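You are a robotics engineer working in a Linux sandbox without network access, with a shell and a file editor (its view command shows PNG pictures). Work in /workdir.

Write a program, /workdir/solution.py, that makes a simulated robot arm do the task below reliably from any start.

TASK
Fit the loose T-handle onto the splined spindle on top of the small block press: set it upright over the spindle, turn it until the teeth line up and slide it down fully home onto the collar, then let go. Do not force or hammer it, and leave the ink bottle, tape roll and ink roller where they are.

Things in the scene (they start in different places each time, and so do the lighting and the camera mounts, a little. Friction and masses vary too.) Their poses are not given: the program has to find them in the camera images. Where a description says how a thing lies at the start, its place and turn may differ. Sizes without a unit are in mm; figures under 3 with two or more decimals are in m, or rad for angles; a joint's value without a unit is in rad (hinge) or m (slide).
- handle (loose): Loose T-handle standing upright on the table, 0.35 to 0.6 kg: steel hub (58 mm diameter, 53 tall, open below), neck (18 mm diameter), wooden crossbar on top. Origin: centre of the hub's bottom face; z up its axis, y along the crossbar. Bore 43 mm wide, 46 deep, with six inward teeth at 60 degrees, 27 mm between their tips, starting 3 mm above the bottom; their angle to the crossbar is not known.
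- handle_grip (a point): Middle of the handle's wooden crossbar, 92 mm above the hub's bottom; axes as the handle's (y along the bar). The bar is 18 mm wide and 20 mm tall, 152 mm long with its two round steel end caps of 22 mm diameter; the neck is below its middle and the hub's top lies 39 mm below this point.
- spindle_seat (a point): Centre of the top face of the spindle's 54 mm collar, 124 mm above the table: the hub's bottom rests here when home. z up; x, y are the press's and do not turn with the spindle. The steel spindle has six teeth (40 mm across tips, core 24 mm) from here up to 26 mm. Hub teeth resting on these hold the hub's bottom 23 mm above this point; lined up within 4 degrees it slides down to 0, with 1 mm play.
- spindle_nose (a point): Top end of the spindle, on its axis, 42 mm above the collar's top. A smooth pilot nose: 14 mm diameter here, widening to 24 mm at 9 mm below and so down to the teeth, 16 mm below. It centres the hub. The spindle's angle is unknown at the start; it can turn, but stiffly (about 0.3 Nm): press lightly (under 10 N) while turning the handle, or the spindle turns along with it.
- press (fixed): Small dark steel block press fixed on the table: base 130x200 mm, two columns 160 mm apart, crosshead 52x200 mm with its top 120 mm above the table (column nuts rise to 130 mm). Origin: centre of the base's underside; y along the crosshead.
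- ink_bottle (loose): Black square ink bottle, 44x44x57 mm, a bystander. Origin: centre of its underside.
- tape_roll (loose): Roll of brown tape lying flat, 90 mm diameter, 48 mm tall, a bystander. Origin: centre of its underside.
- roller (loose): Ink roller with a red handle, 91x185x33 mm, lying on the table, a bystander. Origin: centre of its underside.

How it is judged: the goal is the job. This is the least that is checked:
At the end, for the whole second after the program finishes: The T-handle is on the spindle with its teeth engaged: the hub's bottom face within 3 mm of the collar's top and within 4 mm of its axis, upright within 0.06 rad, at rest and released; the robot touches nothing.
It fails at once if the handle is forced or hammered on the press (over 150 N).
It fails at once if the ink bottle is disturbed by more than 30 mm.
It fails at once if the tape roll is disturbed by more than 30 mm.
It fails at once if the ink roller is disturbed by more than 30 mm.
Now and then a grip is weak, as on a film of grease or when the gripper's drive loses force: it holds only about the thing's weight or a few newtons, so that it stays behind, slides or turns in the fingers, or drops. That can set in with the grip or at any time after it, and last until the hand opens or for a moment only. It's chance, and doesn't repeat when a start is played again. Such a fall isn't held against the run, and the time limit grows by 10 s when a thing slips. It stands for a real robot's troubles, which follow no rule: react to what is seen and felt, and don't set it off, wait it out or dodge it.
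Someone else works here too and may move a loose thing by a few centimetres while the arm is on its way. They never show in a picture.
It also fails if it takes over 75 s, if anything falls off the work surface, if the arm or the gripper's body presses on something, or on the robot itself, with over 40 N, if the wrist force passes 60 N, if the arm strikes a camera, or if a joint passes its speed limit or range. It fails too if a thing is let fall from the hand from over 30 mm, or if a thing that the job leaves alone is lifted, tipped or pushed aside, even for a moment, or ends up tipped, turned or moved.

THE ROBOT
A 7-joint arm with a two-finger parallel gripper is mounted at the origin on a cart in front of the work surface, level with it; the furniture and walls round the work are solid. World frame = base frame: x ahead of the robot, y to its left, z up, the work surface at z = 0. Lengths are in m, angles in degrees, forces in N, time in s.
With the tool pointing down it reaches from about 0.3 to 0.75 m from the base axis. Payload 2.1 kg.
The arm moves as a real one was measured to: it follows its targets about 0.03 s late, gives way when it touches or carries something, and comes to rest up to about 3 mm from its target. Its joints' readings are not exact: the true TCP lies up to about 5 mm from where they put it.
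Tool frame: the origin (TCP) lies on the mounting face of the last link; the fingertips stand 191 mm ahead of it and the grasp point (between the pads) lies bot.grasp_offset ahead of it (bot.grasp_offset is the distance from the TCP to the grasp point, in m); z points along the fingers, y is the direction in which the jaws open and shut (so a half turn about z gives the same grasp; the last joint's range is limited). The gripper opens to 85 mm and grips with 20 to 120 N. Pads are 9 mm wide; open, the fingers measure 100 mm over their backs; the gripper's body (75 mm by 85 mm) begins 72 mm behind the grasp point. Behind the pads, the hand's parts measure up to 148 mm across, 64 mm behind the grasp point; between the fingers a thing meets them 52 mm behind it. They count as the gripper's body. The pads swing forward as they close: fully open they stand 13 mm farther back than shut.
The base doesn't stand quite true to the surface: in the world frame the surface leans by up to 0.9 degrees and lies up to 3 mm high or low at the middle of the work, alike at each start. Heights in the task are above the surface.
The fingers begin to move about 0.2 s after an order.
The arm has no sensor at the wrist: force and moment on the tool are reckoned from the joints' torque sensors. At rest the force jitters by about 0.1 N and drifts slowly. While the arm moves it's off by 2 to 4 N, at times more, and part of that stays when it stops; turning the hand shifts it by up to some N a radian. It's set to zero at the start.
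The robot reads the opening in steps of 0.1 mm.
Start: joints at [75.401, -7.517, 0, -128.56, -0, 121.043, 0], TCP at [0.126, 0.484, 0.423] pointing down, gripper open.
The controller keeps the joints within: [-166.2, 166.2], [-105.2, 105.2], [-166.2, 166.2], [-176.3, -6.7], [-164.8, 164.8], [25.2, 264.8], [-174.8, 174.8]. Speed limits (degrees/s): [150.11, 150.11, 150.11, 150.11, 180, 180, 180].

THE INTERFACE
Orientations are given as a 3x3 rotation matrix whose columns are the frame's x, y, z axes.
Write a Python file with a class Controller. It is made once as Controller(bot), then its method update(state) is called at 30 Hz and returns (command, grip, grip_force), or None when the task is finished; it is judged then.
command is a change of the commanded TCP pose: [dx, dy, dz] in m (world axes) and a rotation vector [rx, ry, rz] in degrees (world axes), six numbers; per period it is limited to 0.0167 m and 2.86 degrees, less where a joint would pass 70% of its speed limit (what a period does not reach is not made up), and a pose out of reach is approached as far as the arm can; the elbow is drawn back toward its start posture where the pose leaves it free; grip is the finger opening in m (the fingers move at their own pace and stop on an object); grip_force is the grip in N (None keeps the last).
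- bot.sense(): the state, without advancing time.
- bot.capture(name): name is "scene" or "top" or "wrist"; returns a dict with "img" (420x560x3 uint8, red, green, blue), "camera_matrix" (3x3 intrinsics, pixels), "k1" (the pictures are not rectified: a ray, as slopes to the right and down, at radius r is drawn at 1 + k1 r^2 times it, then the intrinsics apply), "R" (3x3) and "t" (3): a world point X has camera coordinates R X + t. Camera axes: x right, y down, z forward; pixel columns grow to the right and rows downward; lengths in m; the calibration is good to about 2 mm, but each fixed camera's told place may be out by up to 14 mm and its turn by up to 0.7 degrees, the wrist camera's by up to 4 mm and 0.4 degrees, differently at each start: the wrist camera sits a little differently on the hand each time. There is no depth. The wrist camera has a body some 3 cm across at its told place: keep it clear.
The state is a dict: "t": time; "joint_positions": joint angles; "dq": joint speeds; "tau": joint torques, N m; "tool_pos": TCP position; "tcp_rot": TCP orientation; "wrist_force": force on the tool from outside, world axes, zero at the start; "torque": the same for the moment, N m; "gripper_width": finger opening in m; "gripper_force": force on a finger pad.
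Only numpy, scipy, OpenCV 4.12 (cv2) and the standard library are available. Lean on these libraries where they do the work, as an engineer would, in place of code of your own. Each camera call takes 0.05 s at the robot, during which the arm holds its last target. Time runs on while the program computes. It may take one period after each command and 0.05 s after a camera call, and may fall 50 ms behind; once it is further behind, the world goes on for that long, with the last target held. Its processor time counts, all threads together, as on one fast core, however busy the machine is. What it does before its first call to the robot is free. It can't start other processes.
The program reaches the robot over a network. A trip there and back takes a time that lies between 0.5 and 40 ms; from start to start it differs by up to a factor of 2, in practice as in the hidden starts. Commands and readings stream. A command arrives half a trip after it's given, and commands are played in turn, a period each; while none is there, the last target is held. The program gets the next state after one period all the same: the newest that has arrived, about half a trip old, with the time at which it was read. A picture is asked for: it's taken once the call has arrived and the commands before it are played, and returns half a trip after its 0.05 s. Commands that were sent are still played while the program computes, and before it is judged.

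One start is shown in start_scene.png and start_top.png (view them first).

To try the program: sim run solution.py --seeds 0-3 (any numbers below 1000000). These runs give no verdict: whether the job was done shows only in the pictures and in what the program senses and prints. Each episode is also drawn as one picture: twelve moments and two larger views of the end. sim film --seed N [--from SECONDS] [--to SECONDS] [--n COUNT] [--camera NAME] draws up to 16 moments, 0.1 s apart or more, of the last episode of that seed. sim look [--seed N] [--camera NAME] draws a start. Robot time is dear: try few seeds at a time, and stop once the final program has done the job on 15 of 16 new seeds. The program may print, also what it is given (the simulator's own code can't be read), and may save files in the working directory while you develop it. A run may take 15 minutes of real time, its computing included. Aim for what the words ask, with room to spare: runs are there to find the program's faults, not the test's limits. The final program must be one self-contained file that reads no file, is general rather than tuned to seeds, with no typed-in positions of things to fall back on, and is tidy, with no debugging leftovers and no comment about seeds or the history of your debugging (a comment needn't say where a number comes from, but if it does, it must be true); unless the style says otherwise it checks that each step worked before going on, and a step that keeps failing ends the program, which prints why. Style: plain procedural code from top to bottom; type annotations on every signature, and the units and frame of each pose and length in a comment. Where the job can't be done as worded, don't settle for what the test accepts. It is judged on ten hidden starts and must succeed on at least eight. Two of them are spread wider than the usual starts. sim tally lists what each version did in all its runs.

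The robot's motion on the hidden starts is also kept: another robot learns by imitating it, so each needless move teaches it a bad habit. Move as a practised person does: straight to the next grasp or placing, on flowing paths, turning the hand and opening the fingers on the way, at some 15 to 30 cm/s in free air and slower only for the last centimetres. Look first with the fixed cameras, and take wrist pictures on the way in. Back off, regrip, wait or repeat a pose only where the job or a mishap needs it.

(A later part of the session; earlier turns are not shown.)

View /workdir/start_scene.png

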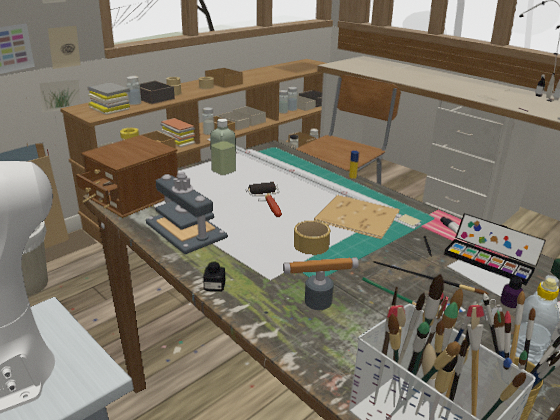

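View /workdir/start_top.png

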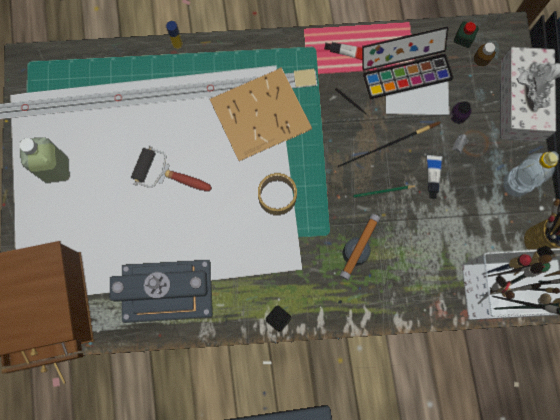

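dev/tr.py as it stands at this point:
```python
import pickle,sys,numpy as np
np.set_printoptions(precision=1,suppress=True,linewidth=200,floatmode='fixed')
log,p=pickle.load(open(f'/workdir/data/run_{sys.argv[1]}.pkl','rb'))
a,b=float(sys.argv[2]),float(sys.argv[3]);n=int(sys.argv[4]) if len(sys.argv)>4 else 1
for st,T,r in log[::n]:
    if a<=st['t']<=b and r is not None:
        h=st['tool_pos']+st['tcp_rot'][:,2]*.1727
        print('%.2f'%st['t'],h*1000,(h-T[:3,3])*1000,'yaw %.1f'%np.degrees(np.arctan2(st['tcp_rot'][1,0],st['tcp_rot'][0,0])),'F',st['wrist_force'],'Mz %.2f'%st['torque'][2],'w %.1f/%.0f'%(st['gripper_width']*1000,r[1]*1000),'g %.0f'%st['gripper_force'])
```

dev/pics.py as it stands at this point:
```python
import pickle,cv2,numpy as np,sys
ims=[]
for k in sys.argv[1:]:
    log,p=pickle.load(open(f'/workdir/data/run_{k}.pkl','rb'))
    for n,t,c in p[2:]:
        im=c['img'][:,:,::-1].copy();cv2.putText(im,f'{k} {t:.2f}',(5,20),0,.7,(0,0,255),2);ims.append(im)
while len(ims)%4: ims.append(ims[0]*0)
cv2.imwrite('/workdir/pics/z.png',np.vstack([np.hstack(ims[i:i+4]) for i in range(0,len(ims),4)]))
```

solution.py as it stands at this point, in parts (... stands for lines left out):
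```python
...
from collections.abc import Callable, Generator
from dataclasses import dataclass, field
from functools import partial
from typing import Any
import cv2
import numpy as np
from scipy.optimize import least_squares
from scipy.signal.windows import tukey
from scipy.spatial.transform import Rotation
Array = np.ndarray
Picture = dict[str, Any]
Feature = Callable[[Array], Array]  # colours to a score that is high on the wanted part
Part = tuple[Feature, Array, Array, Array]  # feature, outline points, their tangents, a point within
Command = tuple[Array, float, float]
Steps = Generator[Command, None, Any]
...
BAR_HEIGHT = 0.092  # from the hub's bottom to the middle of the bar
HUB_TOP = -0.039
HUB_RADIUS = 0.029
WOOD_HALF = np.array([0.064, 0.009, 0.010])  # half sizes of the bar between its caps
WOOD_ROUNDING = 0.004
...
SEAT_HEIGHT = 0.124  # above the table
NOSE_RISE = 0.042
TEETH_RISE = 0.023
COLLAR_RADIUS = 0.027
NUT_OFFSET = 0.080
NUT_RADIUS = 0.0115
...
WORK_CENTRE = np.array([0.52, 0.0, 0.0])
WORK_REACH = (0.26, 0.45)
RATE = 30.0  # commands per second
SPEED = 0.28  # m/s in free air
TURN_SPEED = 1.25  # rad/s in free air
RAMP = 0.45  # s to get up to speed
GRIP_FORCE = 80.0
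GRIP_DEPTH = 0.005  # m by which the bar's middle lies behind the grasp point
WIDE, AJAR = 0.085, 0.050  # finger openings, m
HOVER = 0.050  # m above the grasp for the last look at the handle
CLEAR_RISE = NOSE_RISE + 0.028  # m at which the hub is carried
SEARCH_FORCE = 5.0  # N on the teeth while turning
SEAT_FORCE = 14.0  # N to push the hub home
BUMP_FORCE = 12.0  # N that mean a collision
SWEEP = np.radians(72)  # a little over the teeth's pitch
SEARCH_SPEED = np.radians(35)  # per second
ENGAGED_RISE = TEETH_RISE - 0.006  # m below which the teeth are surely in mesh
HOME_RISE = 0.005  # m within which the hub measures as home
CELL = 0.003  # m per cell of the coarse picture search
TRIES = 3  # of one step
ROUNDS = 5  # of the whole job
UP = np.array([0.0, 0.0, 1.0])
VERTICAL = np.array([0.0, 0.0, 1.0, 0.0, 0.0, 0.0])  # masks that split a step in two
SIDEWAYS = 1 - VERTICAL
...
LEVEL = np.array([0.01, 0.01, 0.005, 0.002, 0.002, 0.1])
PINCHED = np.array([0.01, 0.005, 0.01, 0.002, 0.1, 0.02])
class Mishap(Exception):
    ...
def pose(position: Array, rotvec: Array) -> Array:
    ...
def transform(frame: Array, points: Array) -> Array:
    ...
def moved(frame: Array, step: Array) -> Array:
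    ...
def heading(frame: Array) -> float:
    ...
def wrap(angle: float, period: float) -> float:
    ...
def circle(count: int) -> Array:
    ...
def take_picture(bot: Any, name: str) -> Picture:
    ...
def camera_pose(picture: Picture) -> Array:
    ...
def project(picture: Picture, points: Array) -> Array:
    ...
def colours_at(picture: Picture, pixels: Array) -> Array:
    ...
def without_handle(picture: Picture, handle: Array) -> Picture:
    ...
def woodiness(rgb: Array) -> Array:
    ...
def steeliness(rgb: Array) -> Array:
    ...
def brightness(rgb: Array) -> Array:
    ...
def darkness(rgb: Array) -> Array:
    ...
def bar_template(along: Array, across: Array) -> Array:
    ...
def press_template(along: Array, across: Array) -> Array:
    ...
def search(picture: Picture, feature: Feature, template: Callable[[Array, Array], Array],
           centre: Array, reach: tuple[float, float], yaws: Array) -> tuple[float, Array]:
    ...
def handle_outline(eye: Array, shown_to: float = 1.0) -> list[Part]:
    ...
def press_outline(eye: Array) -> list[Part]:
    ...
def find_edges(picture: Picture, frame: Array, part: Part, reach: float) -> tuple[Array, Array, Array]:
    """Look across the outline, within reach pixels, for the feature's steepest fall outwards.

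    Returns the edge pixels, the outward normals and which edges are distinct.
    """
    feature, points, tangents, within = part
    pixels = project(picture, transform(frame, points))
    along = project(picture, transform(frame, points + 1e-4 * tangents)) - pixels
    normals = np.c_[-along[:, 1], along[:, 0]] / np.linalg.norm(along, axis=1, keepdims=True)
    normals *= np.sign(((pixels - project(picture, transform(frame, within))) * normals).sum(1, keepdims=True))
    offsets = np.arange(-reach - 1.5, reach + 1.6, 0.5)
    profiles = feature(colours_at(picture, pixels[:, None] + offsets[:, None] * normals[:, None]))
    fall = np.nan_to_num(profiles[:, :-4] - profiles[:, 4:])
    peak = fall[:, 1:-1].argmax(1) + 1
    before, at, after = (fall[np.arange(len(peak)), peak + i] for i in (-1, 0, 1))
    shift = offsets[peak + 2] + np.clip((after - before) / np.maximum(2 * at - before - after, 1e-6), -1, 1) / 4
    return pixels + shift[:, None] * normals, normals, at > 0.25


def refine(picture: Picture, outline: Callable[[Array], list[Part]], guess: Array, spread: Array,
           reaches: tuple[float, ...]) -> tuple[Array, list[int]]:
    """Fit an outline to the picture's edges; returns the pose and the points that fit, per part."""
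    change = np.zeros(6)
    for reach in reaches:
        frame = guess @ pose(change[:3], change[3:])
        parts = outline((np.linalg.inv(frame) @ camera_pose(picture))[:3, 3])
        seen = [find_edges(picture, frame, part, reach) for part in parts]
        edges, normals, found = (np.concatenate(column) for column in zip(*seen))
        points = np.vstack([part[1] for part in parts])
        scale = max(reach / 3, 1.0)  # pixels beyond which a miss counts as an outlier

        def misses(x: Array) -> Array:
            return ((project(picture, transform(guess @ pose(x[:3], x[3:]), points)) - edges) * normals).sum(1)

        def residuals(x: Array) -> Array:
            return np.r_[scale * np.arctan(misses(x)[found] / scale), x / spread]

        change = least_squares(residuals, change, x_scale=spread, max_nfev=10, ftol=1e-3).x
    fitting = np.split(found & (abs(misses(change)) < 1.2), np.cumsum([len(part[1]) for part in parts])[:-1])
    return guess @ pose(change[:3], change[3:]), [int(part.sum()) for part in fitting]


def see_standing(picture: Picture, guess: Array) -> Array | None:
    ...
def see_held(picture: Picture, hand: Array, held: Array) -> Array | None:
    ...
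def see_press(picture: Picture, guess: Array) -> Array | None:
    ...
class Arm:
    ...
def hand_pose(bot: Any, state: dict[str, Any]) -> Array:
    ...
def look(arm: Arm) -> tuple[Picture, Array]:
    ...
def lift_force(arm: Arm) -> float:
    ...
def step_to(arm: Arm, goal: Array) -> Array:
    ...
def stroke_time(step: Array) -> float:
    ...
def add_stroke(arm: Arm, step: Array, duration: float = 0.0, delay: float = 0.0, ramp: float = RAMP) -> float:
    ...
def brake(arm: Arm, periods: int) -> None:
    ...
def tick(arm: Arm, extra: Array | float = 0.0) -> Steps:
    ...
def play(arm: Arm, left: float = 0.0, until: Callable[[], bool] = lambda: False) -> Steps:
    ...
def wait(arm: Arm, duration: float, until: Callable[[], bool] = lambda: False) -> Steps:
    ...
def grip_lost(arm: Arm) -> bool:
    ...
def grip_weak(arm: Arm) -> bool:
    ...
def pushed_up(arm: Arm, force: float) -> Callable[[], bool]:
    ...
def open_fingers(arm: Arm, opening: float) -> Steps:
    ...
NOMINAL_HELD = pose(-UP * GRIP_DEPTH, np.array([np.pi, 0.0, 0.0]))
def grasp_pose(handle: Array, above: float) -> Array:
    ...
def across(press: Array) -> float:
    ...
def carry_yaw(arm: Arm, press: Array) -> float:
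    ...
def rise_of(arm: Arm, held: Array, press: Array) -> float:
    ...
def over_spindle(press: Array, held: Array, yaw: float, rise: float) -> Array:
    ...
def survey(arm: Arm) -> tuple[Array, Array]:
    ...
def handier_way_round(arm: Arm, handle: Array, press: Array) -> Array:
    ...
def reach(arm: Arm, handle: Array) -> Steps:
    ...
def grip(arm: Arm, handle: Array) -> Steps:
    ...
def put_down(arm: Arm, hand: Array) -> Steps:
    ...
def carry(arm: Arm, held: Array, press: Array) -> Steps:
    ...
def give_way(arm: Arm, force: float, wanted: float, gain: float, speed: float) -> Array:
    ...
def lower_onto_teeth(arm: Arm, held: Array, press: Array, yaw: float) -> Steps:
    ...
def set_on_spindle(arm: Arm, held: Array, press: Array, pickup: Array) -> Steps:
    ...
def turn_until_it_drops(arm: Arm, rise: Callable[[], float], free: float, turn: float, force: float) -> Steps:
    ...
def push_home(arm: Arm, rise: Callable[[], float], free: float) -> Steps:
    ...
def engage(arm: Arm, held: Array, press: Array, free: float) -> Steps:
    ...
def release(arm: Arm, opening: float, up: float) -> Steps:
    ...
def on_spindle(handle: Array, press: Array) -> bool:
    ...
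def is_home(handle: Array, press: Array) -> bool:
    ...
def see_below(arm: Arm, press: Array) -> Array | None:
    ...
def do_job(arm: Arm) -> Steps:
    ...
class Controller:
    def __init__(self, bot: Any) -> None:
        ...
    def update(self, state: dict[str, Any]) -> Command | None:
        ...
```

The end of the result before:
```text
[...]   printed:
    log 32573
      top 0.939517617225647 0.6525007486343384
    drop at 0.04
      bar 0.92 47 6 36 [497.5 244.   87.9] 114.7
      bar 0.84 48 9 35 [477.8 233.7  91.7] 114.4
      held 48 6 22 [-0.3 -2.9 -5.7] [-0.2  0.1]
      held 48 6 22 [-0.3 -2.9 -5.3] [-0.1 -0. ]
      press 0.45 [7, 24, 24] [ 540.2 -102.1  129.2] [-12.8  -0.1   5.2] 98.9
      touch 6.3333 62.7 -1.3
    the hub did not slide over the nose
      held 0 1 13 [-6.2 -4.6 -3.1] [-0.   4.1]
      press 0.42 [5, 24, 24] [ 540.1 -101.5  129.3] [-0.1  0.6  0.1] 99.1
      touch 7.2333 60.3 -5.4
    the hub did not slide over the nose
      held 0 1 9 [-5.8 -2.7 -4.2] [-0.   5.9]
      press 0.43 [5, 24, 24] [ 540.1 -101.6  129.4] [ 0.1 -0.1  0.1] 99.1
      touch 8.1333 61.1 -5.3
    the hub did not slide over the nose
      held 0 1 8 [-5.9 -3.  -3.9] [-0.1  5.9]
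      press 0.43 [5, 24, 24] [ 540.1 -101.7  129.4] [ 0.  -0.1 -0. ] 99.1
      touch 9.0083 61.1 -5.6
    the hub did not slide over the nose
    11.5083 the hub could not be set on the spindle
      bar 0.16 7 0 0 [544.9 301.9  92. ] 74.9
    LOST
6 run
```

```bash
cd /workdir; cat > dev/pics.py <<'E'
import pickle,cv2,numpy as np,sys
ims=[]
for k in sys.argv[1:]:
    k,_,sel=k.partition(':')
    log,p=pickle.load(open(f'/workdir/data/run_{k}.pkl','rb'))
    for i in ([int(x) for x in sel.split(',')] if sel else range(2,len(p))):
        n,t,c=p[i]
        im=c['img'][:,:,::-1].copy();cv2.putText(im,f'{k}:{i} {t:.2f}',(5,20),0,.7,(0,0,255),2);ims.append(im)
while len(ims)%4: ims.append(ims[0]*0)
cv2.imwrite('/workdir/pics/z.png',np.vstack([np.hstack(ims[i:i+4]) for i in range(0,len(ims),4)]))
E
python3 dev/pics.py 22064:3,5,-2,-1 46284:3 68004:-2,-1 12199:-2 63921:5,-2 32573:6,7,-2,-1 12199:-1 63921:-1; python3 dev/tr.py 32573 5.5 11.8 3
```

View /workdir/pics/z.png

```text
5.50 [532.0  -9.8 277.8] [-5.4 18.6 -2.5] yaw 54.6 F [-1.7 -0.8 -5.1] Mz 0.06 w 15.6/0 g 78
5.60 [538.0 -36.4 277.5] [-5.6 18.5 -2.8] yaw 48.1 F [-2.1  0.9 -4.2] Mz -0.08 w 15.6/0 g 78
5.70 [543.8 -63.0 277.7] [-5.2 15.6 -2.6] yaw 41.7 F [-1.1 -0.6 -6.4] Mz 0.02 w 15.6/0 g 78
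5.80 [549.0 -86.7 277.7] [-3.7  8.4 -2.5] yaw 36.3 F [-1.4 -2.7 -5.0] Mz 0.10 w 15.6/30 g 78
5.97 [ 553.2 -101.4  277.3] [ 1.6  1.4 -3.0] yaw 33.3 F [-2.3 -0.6 -5.9] Mz 0.09 w 17.1/0 g 29
6.07 [ 553.2 -101.3  279.0] [ 8.4  3.0 -0.7] yaw 31.9 F [-0.9 -0.2 -1.5] Mz 0.14 w 29.6/0 g 0
6.17 [ 546.6 -105.0  279.8] [ 4.6 -0.6  3.3] yaw 31.6 F [-0.9 -2.2 -1.1] Mz 0.16 w 28.6/0 g 0
6.27 [ 541.7 -105.7  278.9] [-0.3 -1.3  8.8] yaw 31.7 F [-1.4 -2.5  3.3] Mz 0.28 w 17.3/0 g 81
6.37 [ 542.9 -104.7  278.5] [ 0.9 -0.3  8.0] yaw 31.9 F [-3.1 -4.1 14.0] Mz 0.31 w 17.3/0 g 83
6.47 [ 542.9 -104.9  278.7] [ 0.9 -0.5  1.1] yaw 31.8 F [-2.9 -3.7  8.5] Mz 0.29 w 17.3/0 g 82
6.57 [ 542.1 -105.1  279.5] [ 0.1 -0.7 -5.2] yaw 31.8 F [-0.6 -3.7 -4.6] Mz 0.23 w 17.3/0 g 81
6.67 [ 542.7 -104.6  282.4] [ 0.7 -0.3 -3.5] yaw 31.8 F [ 0.4 -2.2 -5.8] Mz 0.20 w 17.2/0 g 81
6.83 [ 542.8 -103.5  284.4] [ 0.8  0.6 -1.5] yaw 31.8 F [-0.9 -3.1 -5.4] Mz 0.15 w 17.2/0 g 80
6.93 [ 542.4 -103.9  284.0] [ 0.5 -0.0 -0.4] yaw 31.8 F [-0.1 -2.6 -5.6] Mz 0.27 w 17.2/0 g 72
7.03 [ 542.1 -103.4  283.4] [0.3 0.4 3.8] yaw 31.8 F [-0.9 -3.0 -3.5] Mz 0.32 w 17.2/0 g 72
7.13 [ 542.2 -103.6  280.9] [0.4 0.2 9.7] yaw 31.8 F [-1.9 -2.4  3.3] Mz 0.28 w 18.1/0 g 58
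7.23 [ 542.4 -104.0  276.3] [ 0.6 -0.2  9.4] yaw 31.8 F [-5.7 -1.7 21.4] Mz 0.17 w 16.3/0 g 88
7.33 [ 542.6 -104.2  276.6] [ 0.8 -0.4  4.9] yaw 31.8 F [-4.8 -1.2 14.6] Mz 0.14 w 16.3/0 g 87
7.43 [ 542.2 -104.0  277.2] [ 0.3 -0.2 -3.7] yaw 31.8 F [-3.6 -1.6  1.8] Mz 0.12 w 16.3/0 g 85
7.53 [ 541.7 -104.0  279.6] [-0.1 -0.2 -6.2] yaw 31.8 F [-1.0 -1.2 -6.2] Mz 0.15 w 16.3/0 g 84
7.70 [ 542.8 -103.2  284.4] [ 1.0  0.6 -1.6] yaw 31.8 F [-0.7 -1.4 -5.2] Mz 0.17 w 16.3/0 g 84
7.80 [ 542.4 -103.6  284.0] [ 0.5  0.3 -1.8] yaw 31.8 F [-1.0 -1.5 -5.5] Mz 0.18 w 16.3/0 g 84
7.90 [ 542.1 -103.7  283.7] [0.2 0.3 0.4] yaw 31.8 F [-0.5 -1.5 -5.3] Mz 0.16 w 16.3/0 g 84
8.00 [ 541.6 -103.5  282.0] [-0.3  0.5  4.8] yaw 31.8 F [-0.8 -1.6 -4.3] Mz 0.20 w 16.3/0 g 84
8.10 [ 541.9 -103.7  277.0] [0.0 0.2 6.8] yaw 31.8 F [-4.1 -2.9 16.7] Mz 0.27 w 16.3/0 g 87
8.20 [ 542.8 -104.1  277.2] [ 0.9 -0.2  4.3] yaw 31.8 F [-5.4 -1.5  8.6] Mz 0.22 w 16.3/0 g 86
8.30 [ 542.4 -103.9  277.5] [ 0.5  0.0 -3.5] yaw 31.8 F [-4.2 -1.6  2.6] Mz 0.19 w 16.3/0 g 85
8.40 [ 542.0 -103.9  279.4] [ 0.1  0.0 -6.5] yaw 31.8 F [-2.1 -1.7 -6.2] Mz 0.22 w 16.3/0 g 84
8.57 [ 542.9 -103.5  284.6] [ 0.9  0.5 -1.5] yaw 31.8 F [-2.2 -1.5 -5.8] Mz 0.21 w 16.3/0 g 84
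8.68 [ 542.4 -103.7  284.2] [ 0.5  0.2 -1.7] yaw 31.8 F [-1.9 -1.4 -6.0] Mz 0.17 w 16.3/0 g 84
8.78 [ 542.1 -103.7  283.8] [0.2 0.3 0.4] yaw 31.8 F [-1.1 -1.5 -5.3] Mz 0.18 w 16.3/0 g 84
8.88 [ 541.6 -103.5  282.2] [-0.4  0.5  4.9] yaw 31.8 F [-0.7 -1.0 -4.2] Mz 0.13 w 16.3/0 g 84
8.97 [ 541.9 -103.7  277.0] [-0.0  0.3  6.7] yaw 31.8 F [-3.4 -1.5 16.5] Mz 0.14 w 16.3/0 g 87
9.07 [ 542.8 -104.2  277.2] [ 0.9 -0.2  4.2] yaw 31.7 F [-4.4 -1.1  7.7] Mz 0.16 w 16.3/0 g 86
9.18 [ 542.5 -104.0  277.5] [ 0.5  0.0 -3.5] yaw 31.8 F [-3.1 -1.3  3.7] Mz 0.14 w 16.3/0 g 85
9.28 [ 542.0 -103.9  279.4] [ 0.0  0.1 -6.5] yaw 31.8 F [-1.2 -1.7 -5.9] Mz 0.21 w 16.3/0 g 84
9.38 [ 543.0 -103.7  283.4] [ 1.2 -0.3 -2.8] yaw 31.8 F [-1.2 -0.9 -5.8] Mz 0.14 w 16.3/0 g 84
9.47 [ 542.8 -102.9  284.6] [ 2.0 -4.9 -1.5] yaw 32.0 F [-0.7 -2.6 -5.1] Mz 0.17 w 16.3/0 g 84
9.57 [542.0 -97.5 283.6] [  3.9 -13.7  -2.6] yaw 34.0 F [-0.9 -4.8 -5.2] Mz 0.23 w 16.3/0 g 84
9.68 [540.1 -82.2 283.6] [  6.3 -20.7  -2.5] yaw 38.2 F [-0.4 -4.8 -2.5] Mz 0.33 w 16.3/0 g 84
9.78 [534.8 -55.4 284.7] [  6.0 -20.7  -1.4] yaw 44.3 F [-0.7 -3.5 -4.3] Mz 0.15 w 16.3/0 g 83
9.88 [527.3 -25.0 284.2] [  3.7 -17.5  -1.9] yaw 51.0 F [ 0.6 -2.9 -5.7] Mz 0.35 w 16.3/0 g 83
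9.97 [522.6   1.9 284.3] [  4.2 -17.7  -1.8] yaw 57.6 F [ 0.7 -1.5 -5.8] Mz 0.18 w 16.3/0 g 84
10.07 [517.6  26.9 284.2] [  4.3 -19.8  -1.9] yaw 64.2 F [ 0.3 -3.4 -5.1] Mz 0.24 w 16.3/0 g 83
10.18 [512.2  53.9 283.9] [  4.1 -20.0  -2.3] yaw 70.9 F [ 0.6 -2.3 -4.5] Mz 0.17 w 16.3/0 g 83
10.28 [507.1  82.2 284.1] [  4.1 -18.8  -2.1] yaw 77.5 F [-0.4 -0.7 -4.6] Mz 0.04 w 16.3/0 g 84
10.38 [501.6 109.4 284.1] [  3.8 -18.8  -2.0] yaw 84.2 F [ 1.1 -1.5 -5.5] Mz 0.16 w 16.3/0 g 83
10.47 [495.5 135.5 284.1] [  2.9 -19.8  -2.1] yaw 90.8 F [-0.7 -1.1 -5.6] Mz 0.01 w 16.3/0 g 83
10.57 [489.5 162.4 284.3] [  2.0 -20.0  -1.8] yaw 97.4 F [-0.0 -1.1 -5.0] Mz 0.08 w 16.3/0 g 83
10.68 [484.6 189.8 284.3] [  1.8 -17.1  -1.9] yaw 104.0 F [-0.1 -0.2 -5.5] Mz 0.02 w 16.3/0 g 83
10.78 [480.5 214.4 283.6] [ 0.9 -9.6 -0.9] yaw 109.5 F [-0.6  1.1 -4.3] Mz 0.02 w 16.3/0 g 84
10.88 [477.3 230.3 282.0] [-0.8 -1.8  5.3] yaw 112.9 F [-0.5  3.2 -3.6] Mz -0.03 w 16.3/0 g 84
10.97 [475.9 235.2 275.2] [-1.8  1.5 15.1] yaw 114.1 F [-0.8  2.2 -1.6] Mz -0.05 w 16.3/0 g 84
11.07 [476.6 234.2 257.5] [-1.1  0.5 21.5] yaw 114.2 F [-1.0  0.4 -2.2] Mz -0.12 w 16.3/0 g 83
11.18 [476.6 232.7 229.6] [-1.2 -1.0 20.5] yaw 114.3 F [-1.2  0.7 -2.8] Mz -0.16 w 16.3/0 g 83
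11.28 [476.0 233.4 199.5] [-1.7 -0.3 17.6] yaw 114.4 F [-1.2  1.4 -3.6] Mz -0.15 w 16.3/0 g 83
11.38 [476.0 233.9 172.7] [-1.8  0.2 17.9] yaw 114.4 F [-0.6  0.3 -3.4] Mz -0.05 w 16.3/0 g 83
11.47 [475.9 233.6 147.2] [-1.8 -0.1 19.0] yaw 114.4 F [-0.8  0.1 -3.6] Mz -0.07 w 16.3/0 g 83
11.57 [485.8 233.2 138.4] [ 8.1 -0.5 26.2] yaw 114.3 F [ 1.1 -4.6 34.3] Mz -0.17 w 16.3/50 g 89
11.68 [490.2 230.2 136.7] [12.5 -3.5 28.6] yaw 114.2 F [ 0.7 -9.3 50.3] Mz -0.22 w 16.3/50 g 92
11.78 [490.1 229.1 135.1] [12.4 -4.7 27.0] yaw 114.2 F [ 3.5 -0.4 10.5] Mz -0.16 w 22.4/50 g 0
```

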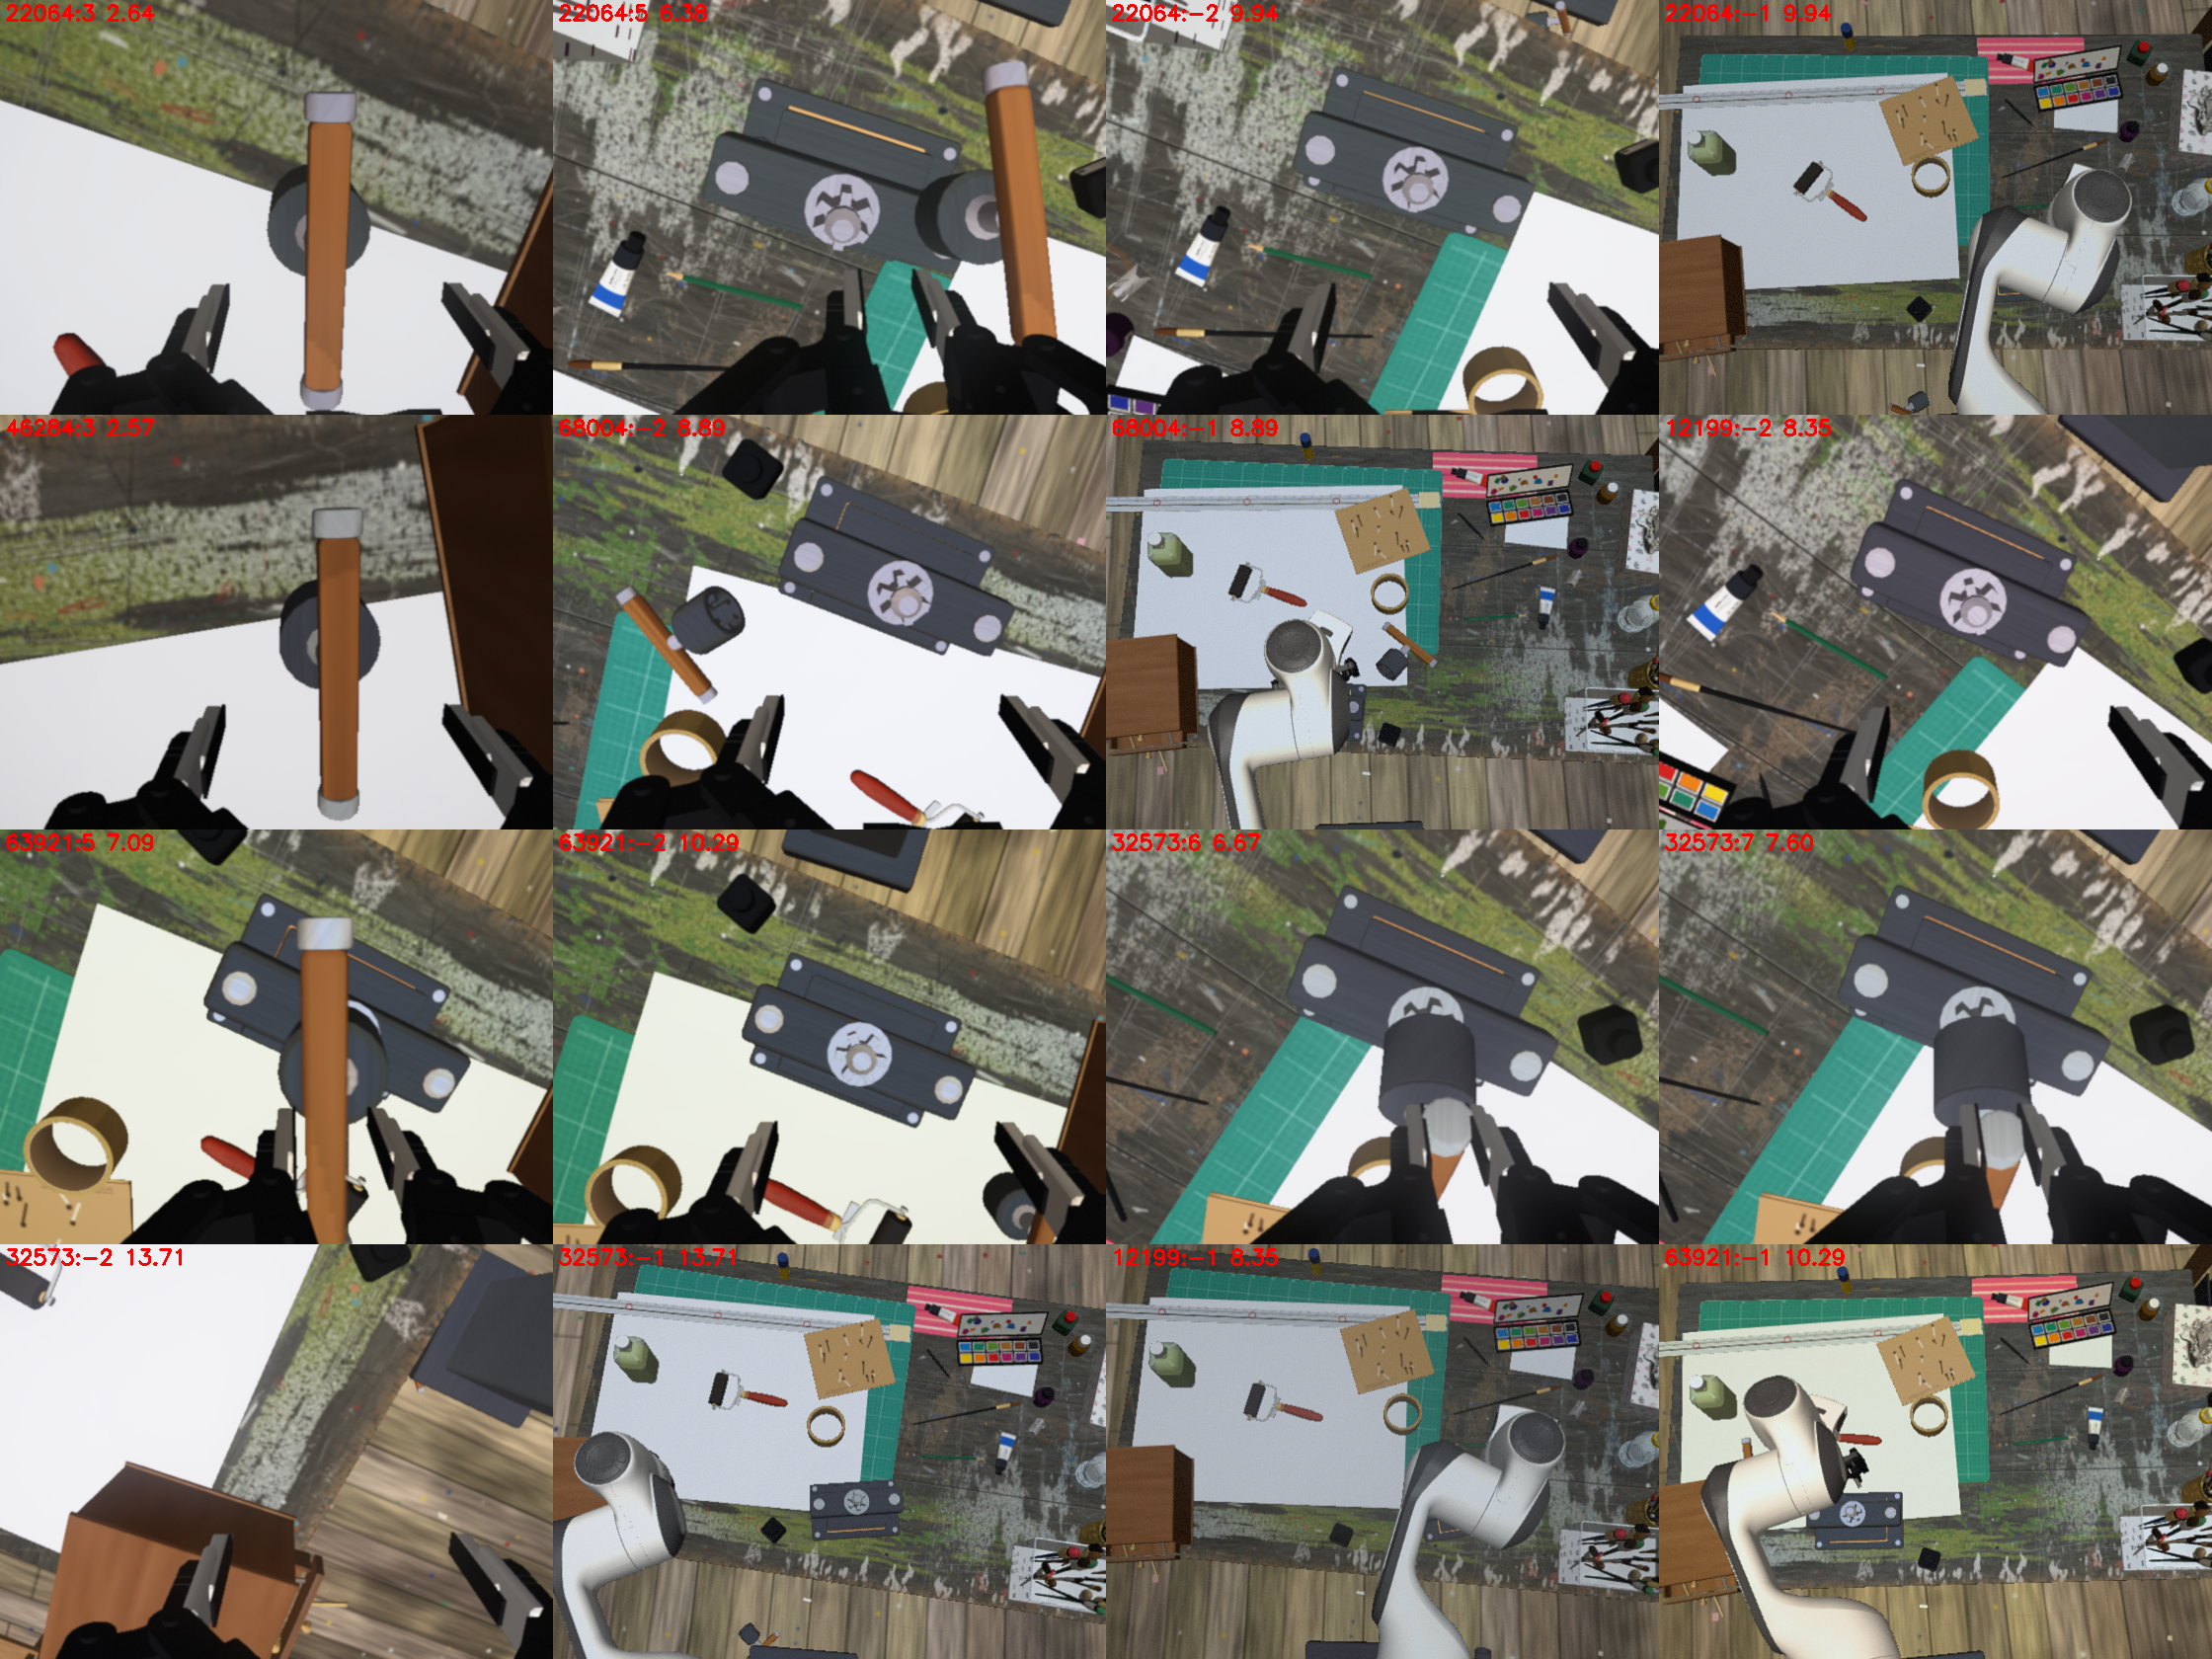

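```bash
cd /workdir; python3 - <<'E'
s=open('solution.py').read()
a=s.index('    offsets = np.arange(-reach - 1.5');b=s.index('def refine')
s=s[:a]+'''    offsets = np.arange(-reach - 2, reach + 2.1, 0.5)
    colours = colours_at(picture, pixels[:, None] + offsets[:, None] * normals[:, None])
    scores = feature(colours)
    fall = np.nan_to_num(scores[:, :-4] - scores[:, 4:])
    peak = fall[:, 2:-2].argmax(1) + 4
    # The features are not linear in light, so the edge itself is placed by the change of colour.
    near = peak[:, None] + np.arange(-4, 5)
    window = np.nan_to_num(np.take_along_axis(colours, near[..., None], 1))
    change = np.maximum((np.diff(window, axis=1) * (window[:, -1:] - window[:, :1])).sum(-1), 1e-6) ** 2
    shift = np.average(offsets[near[:, 1:]] - 0.25, axis=1, weights=change)
    return pixels + shift[:, None] * normals, normals, fall[:, 2:-2].max(1) > 0.25


'''+s[b:]
open('solution_b.py','w').write(s)
E
cat > dev/t2.py <<'E'
import sys,glob,importlib,io,contextlib;sys.path.insert(0,'/workdir')
import pickle,time,numpy as np
S=importlib.import_module(sys.argv[1])
class B: grasp_offset=.1727
F=lambda c:{**c,'img':c['img'].astype(np.float32)}
for f in sorted(glob.glob('data/run_*.pkl')):
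  log,p=pickle.load(open(f,'rb'))
  if len(p)<4: continue
  mount=np.linalg.inv(S.hand_pose(B,log[0][0]))@S.camera_pose(p[0][2]); o=io.StringIO()
  with contextlib.redirect_stdout(o):
    hand=S.camera_pose(p[3][2])@np.linalg.inv(mount)
    for n,t,c in p[2:4]: S.see_standing(F(c),S.pose([*hand[:2,3],.092],[0,0,S.heading(hand)]))
    for n,t,c in p[4:6]: S.see_held(F(c),S.camera_pose(c)@np.linalg.inv(mount),S.NOMINAL_HELD)
  print(f[9:14],o.getvalue().replace('\n',' |'))
E
python3 dev/t2.py solution; echo;python3 dev/t2.py solution_b
```

```text
0.pkl   bar 0.97 48 6 30 [532.1 -48.7  92. ] -66.1 |  bar 0.97 48 12 16 [531.4 -47.   95.4] -66.1 |  held 48 6 21 [-0.4 -2.  -6.4] [-0.2  1. ] |  held 48 6 20 [-0.4 -2.  -6.3] [-0.2  0.9] |
1.pkl   bar 0.97 48 6 30 [532.1 -48.7  92.1] -66.1 |  bar 0.97 48 12 16 [531.4 -47.   95.4] -66.1 |  held 48 6 20 [-0.5 -2.  -6.8] [-0.2  0.9] |  held 48 6 19 [-0.5 -2.  -6.7] [-0.2  0.9] |
12199   bar 0.96 48 12 42 [490.5 129.5  94. ] 51.3 |  bar 0.97 48 12 34 [490.  129.4  94.9] 51.2 |  held 48 6 24 [-1.4 -2.2 -6.2] [-0.   0.3] |  held 0 1 6 [  4.5 -15.4  25.7] [-0.   4.8] |
2.pkl   bar 0.96 48 6 52 [525.3 -42.7  90.4] 113.6 |  bar 0.97 48 12 35 [525.2 -43.2  94. ] 113.7 |  held 47 6 24 [-0.7 -2.2 -6.8] [0.2 0.5] |  held 48 6 30 [-3.1 -1.8 82.4] [-0.9  0.3] |
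22064   bar 0.95 47 6 53 [534.8 231.9  82.9] 19.0 |  bar 0.97 43 6 44 [533.9 231.9  85.7] 18.9 |  held 48 6 23 [-1.3 -1.1 -9.6] [-0.1  0.4] |  held 0 2 4 [ 2.1 -3.  -7.8] [0.1 5.1] |
3.pkl   bar 0.96 47 12 45 [525.4 -42.7  92.5] 113.6 |  bar 0.97 48 12 34 [525.2 -43.2  94. ] 113.7 |  held 48 6 24 [-1.  -2.2 -7.7] [0.1 0.5] |  held 48 6 21 [-1.4 -2.1 -3.5] [-0.1  1.5] |
32573   bar 0.91 47 6 36 [497.5 244.   87.9] 114.7 |  bar 0.84 48 9 35 [477.8 233.7  91.8] 114.4 |  held 48 6 22 [-0.3 -2.9 -5.7] [-0.2  0.1] |  held 48 6 22 [-0.3 -2.9 -5.2] [-0.1 -0. ] |
4.pkl   bar 0.97 48 12 37 [ 458.1 -281.2   93. ] -65.7 |  bar 0.92 48 9 28 [ 474.3 -289.6   94.4] -65.5 |  held 48 6 23 [-0.1 -1.8 -6.8] [-0.1  1. ] |  held 48 6 24 [-0.1 -1.7 -7. ] [0.1 1.2] |
46284   bar 0.95 47 0 60 [545.2 294.2  83.4] -7.8 |  bar 0.94 47 0 56 [544.3 293.9  86.9] -7.8 |  held 48 6 26 [ 0.3 -5.2 45.3] [-1.9  1.1] |  held 0 0 0 [ 0. -0. -5.] [0. 0.] |
5.pkl   bar 0.85 48 12 41 [454.8 226.6  91.8] 9.9 |  bar 0.83 47 12 27 [453.9 226.6  93.4] 9.7 |  held 48 6 18 [-1.5  1.9 -7.8] [-0.1  0.5] |  held 48 6 20 [-1.4  1.8 -7.4] [-0.1  0.6] |
6.pkl   bar 0.91 48 12 35 [ 446.9 -146.4   95.3] 46.6 |  bar 0.9 48 12 29 [ 446.7 -146.7   95.7] 46.6 |  held 48 6 23 [-1.8 -1.  -7.5] [-0.   0.3] |  held 48 6 23 [-1.8 -1.1 -7.3] [-0.1  0.3] |
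63921   bar 0.98 46 12 21 [ 527.6 -246.1   94.1] 75.4 |  bar 0.93 48 12 26 [ 536.3 -232.5   95.4] 75.3 |  held 48 6 24 [-0.8  0.1 -6.1] [-0.   0.4] |  held 44 6 1 [-1.9  3.5 15. ] [-0.7 11.7] |
68004   bar 0.97 47 12 25 [ 552.3 -195.3   92.1] 15.2 |  bar 0.97 42 12 23 [ 552.2 -195.4   92.9] 15.1 |  held 48 6 20 [-0.6 -2.  -6.2] [0.1 0.5] |  held 0 0 2 [-2.4 -1.3 -5.4] [ 0.  -0.6] |

0.pkl   bar 0.97 48 6 32 [531.8 -48.4  93.3] -66.2 |  bar 0.97 47 6 26 [532.  -48.3  94.2] -66.2 |  held 47 6 22 [-0.4 -1.9 -6.2] [0.1 1. ] |  held 47 6 21 [-0.5 -1.9 -6.1] [0.1 1. ] |
1.pkl   bar 0.97 48 6 32 [531.8 -48.4  93.3] -66.1 |  bar 0.97 47 6 28 [532.  -48.3  94. ] -66.2 |  held 47 6 22 [-0.6 -1.9 -6.5] [0.1 1. ] |  held 47 6 21 [-0.6 -1.9 -6.5] [0.1 1. ] |
12199   bar 0.96 47 6 54 [490.4 129.4  93.4] 51.1 |  bar 0.97 47 11 40 [490.  129.1  95.1] 51.1 |  held 47 6 28 [-1.4 -2.1 -5.4] [0.2 0.3] |  held 0 1 5 [  4.1 -15.5  22.3] [-0.   4.2] |
2.pkl   bar 0.96 48 6 52 [525.5 -42.8  90.8] 113.8 |  bar 0.97 48 10 34 [525.5 -43.4  94.4] 113.8 |  held 48 6 25 [-0.7 -2.2 -6. ] [0.1 0.5] |  held 48 6 32 [-3.1 -1.8 85.3] [-1.   0.3] |
22064   bar 0.95 48 6 56 [534.4 231.8  84.2] 19.0 |  bar 0.97 46 6 43 [533.5 231.6  87.5] 19.0 |  held 48 6 24 [-1.5 -0.8 -9.3] [0.2 0.5] |  held 0 1 4 [ 2.4 -2.9 -9.1] [0.  4.5] |
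3.pkl   bar 0.96 48 6 52 [525.6 -42.8  90.9] 113.8 |  bar 0.97 48 8 35 [525.4 -43.3  94.3] 113.8 |  held 48 6 25 [-1.  -2.2 -6.8] [0.1 0.5] |  held 48 6 23 [-1.4 -2.1 -2.3] [-0.   1.5] |
32573   bar 0.91 48 6 36 [497.7 243.9  88.1] 114.3 |  bar 0.84 48 8 38 [478.  233.6  91.9] 114.3 |  held 48 6 22 [-0.5 -2.8 -5.6] [0.  0.1] |  held 47 6 23 [-0.3 -2.8 -4.5] [0.  0.1] |
4.pkl   bar 0.97 48 8 45 [ 458.1 -281.4   92.5] -65.6 |  bar 0.92 48 7 32 [ 474.  -289.5   94.4] -65.4 |  held 48 6 24 [-0.3 -1.7 -6.6] [-0.1  1.1] |  held 47 6 26 [-0.2 -1.6 -6.6] [0.1 1.2] |
46284   bar 0.95 42 0 60 [544.3 294.   86.2] -7.8 |  bar 0.94 47 0 57 [543.7 293.8  88.5] -7.7 |  held 46 6 33 [ 0.3 -5.  46.4] [-1.5  1.2] |  held 0 0 0 [ 0. -0. -5.] [0. 0.] |
5.pkl   bar 0.85 48 6 48 [455.2 226.6  89.3] 9.8 |  bar 0.83 47 12 29 [453.8 226.5  93.8] 9.8 |  held 48 6 19 [-1.3  1.9 -6.1] [0.  0.6] |  held 48 6 23 [-1.3  1.8 -5.9] [0.1 0.7] |
6.pkl   bar 0.91 47 12 36 [ 446.9 -146.9   96.5] 46.7 |  bar 0.9 48 12 28 [ 446.7 -147.1   96.5] 46.6 |  held 48 6 23 [-1.8 -1.  -6.6] [0.1 0.3] |  held 47 6 24 [-1.8 -1.  -6.3] [0.1 0.4] |
63921   bar 0.98 48 12 25 [ 527.6 -246.3   95. ] 75.4 |  bar 0.93 48 12 26 [ 536.4 -232.7   96. ] 75.4 |  held 48 6 24 [-0.8  0.1 -5.2] [0.  0.4] |  held 48 6 1 [-1.9  3.2 17.4] [-0.8 11.9] |
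68004   bar 0.97 48 12 26 [ 551.9 -195.4   93.3] 15.3 |  bar 0.97 45 9 25 [ 552.1 -195.6   93.6] 15.3 |  held 48 6 20 [-0.7 -2.  -5.2] [0.3 0.6] |  held 0 0 0 [ 0. -0. -5.] [0. 0.] |
```

```bash
cd /workdir; cat > dev/t3.py <<'E'
import sys,glob,importlib;sys.path.insert(0,'/workdir')
import pickle,time,numpy as np,cv2
S=importlib.import_module(sys.argv[1])
class B: grasp_offset=.1727
F=lambda c:{**c,'img':c['img'].astype(np.float32)}
ims=[]
for f in sorted(glob.glob('data/run_*.pkl'))[1:]:
  log,p=pickle.load(open(f,'rb'))
  mount=np.linalg.inv(S.hand_pose(B,log[0][0]))@S.camera_pose(p[0][2])
  hand=S.camera_pose(p[3][2])@np.linalg.inv(mount)
  for n,t,c in p[2:4]:
    c=F(c);_,g=S.search(c,S.woodiness,S.bar_template,np.array([*hand[:2,3],.1]),(.07,.07),S.heading(hand)+np.radians([-5,0,5]));g[2,3]=.092
    def ol(e):
        a=S.handle_outline(e);return [a[0]]+[a[1]]*8
    h,n=S.refine(c,ol,g,S.LEVEL,(14,5,2))
    parts=S.handle_outline((np.linalg.inv(h)@S.camera_pose(c))[:3,3]);out=[]
    for pt in parts:
        e,nn,ok=S.find_edges(c,h,pt,4);r=((e-S.project(c,S.transform(h,pt[1])))*nn).sum(1)
        if pt is parts[2]:
            for m in (pt[1][:,2]<-.09,pt[1][:,2]>-.042,(pt[1][:,2]>-.09)&(pt[1][:,2]<-.042)): out.append(np.median(r[ok&m]) if (ok&m).any() else np.nan)
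        else: out+= [np.median(q) for q in np.split(r,2)]
    print(f[9:14],n[:2],(h[:3,3]*1000).round(1),np.round(out,1))
  if f[9:14] in('46284','22064'):
    im=cv2.resize(c['img'][:,:,::-1].astype(np.uint8),None,fx=3,fy=3,interpolation=cv2.INTER_CUBIC)
    for pt in parts:
        for q in S.project(c,S.transform(h,pt[1])): cv2.circle(im,tuple((q*3+1).round().astype(int)),2,(0,255,0),-1)
    ims.append(im[240:,750:1250])
cv2.imwrite('pics/z.png',np.hstack(ims))
E
python3 dev/t3.py solution_b
```

View /workdir/pics/z.png

```text
1.pkl [48, 12] [530.6 -46.6  97.3] [-0.3 -0.3  0.   0.1 -1.  -1.8 -0.5]
1.pkl [48, 12] [531.1 -46.6  96.6] [-0.3 -0.3  0.   0.1 -1.2 -2.1 -1.7]
12199 [48, 12] [489.9 129.   97.2] [-0.3 -0.3  0.  -0.1 -1.2 -1.1 -0.9]
12199 [45, 12] [489.9 128.8  96.3] [-0.4 -0.2 -0.  -0.  -0.5 -1.2 -0.8]
2.pkl [48, 12] [526.  -43.   96.4] [-0.3 -0.3  0.  -0.1 -0.5 -1.2 -0.1]
2.pkl [48, 12] [525.7 -43.6  95.7] [-0.2 -0.1 -0.   0.4 -0.7 -1.7 -0.3]
22064 [48, 12] [533.1 231.3  91. ] [-0.4 -0.5  0.  -0.1 -0.7 -1.3 -0.6]
22064 [47, 12] [533.2 231.2  90.4] [-0.3 -0.4 -0.  -0.1 -0.8 -1.6 -0.5]
3.pkl [48, 12] [526.  -43.   96.2] [-0.3 -0.4  0.   0.1 -0.5 -1.2 -0.1]
3.pkl [48, 12] [525.8 -43.6  95.9] [-0.3 -0.1 -0.  -0.3 -0.7 -1.7 -0.3]
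32573 [48, 12] [498.  244.   92.3] [-0.3 -0.4  0.   0.   4.5 -1.   0.7]
32573 [48, 12] [478.5 233.5  93.6] [-0.5 -0.3 -0.  -0.1 -0.5 -1.5 -0.2]
4.pkl [45, 12] [ 457.4 -280.6   95.7] [-0.3 -0.4  0.1  0.  -1.4 -0.6 -0.4]
4.pkl [48, 12] [ 473.6 -289.1   96.3] [-0.3 -0.3 -0.   0.1 -2.1 -1.  -0.6]
46284 [41, 12] [541.4 293.7  95.5] [-0.4 -0.5  0.   0.  -1.2 -1.4 -1.2]
46284 [45, 12] [541.4 293.5  95.2] [-0.4 -0.4  0.  -0.  -1.5 -1.9 -0.9]
5.pkl [48, 12] [453.9 226.7  95.1] [-0.3 -0.3  0.   0.  -1.5 -1.  -0.4]
5.pkl [47, 12] [453.6 226.4  94.5] [-0.2 -0.2  0.   0.2 -0.7 -1.5  0.4]
6.pkl [47, 12] [ 446.7 -147.2   97.6] [-0.2 -0.2  0.   0.  -0.4 -1.3 -0.2]
6.pkl [48, 12] [ 446.6 -147.2   97.2] [-0.2 -0.2 -0.   0.  -0.4 -1.7  0.2]
63921 [48, 12] [ 527.6 -246.5   95.5] [-0.1 -0.1 -0.   0.  -0.8 -1.  -0.2]
63921 [46, 12] [ 536.4 -233.1   96.8] [-0.3 -0.4  0.  -0.  -1.  -0.7 -0.1]
68004 [48, 12] [ 551.4 -195.5   94.5] [-0.3 -0.4  0.  -0.1 -0.8 -0.3 -0.1]
68004 [44, 12] [ 551.6 -195.8   94.5] [-0.4 -0.5 -0.   0.2 -0.9 -1.1 -0.5]
```

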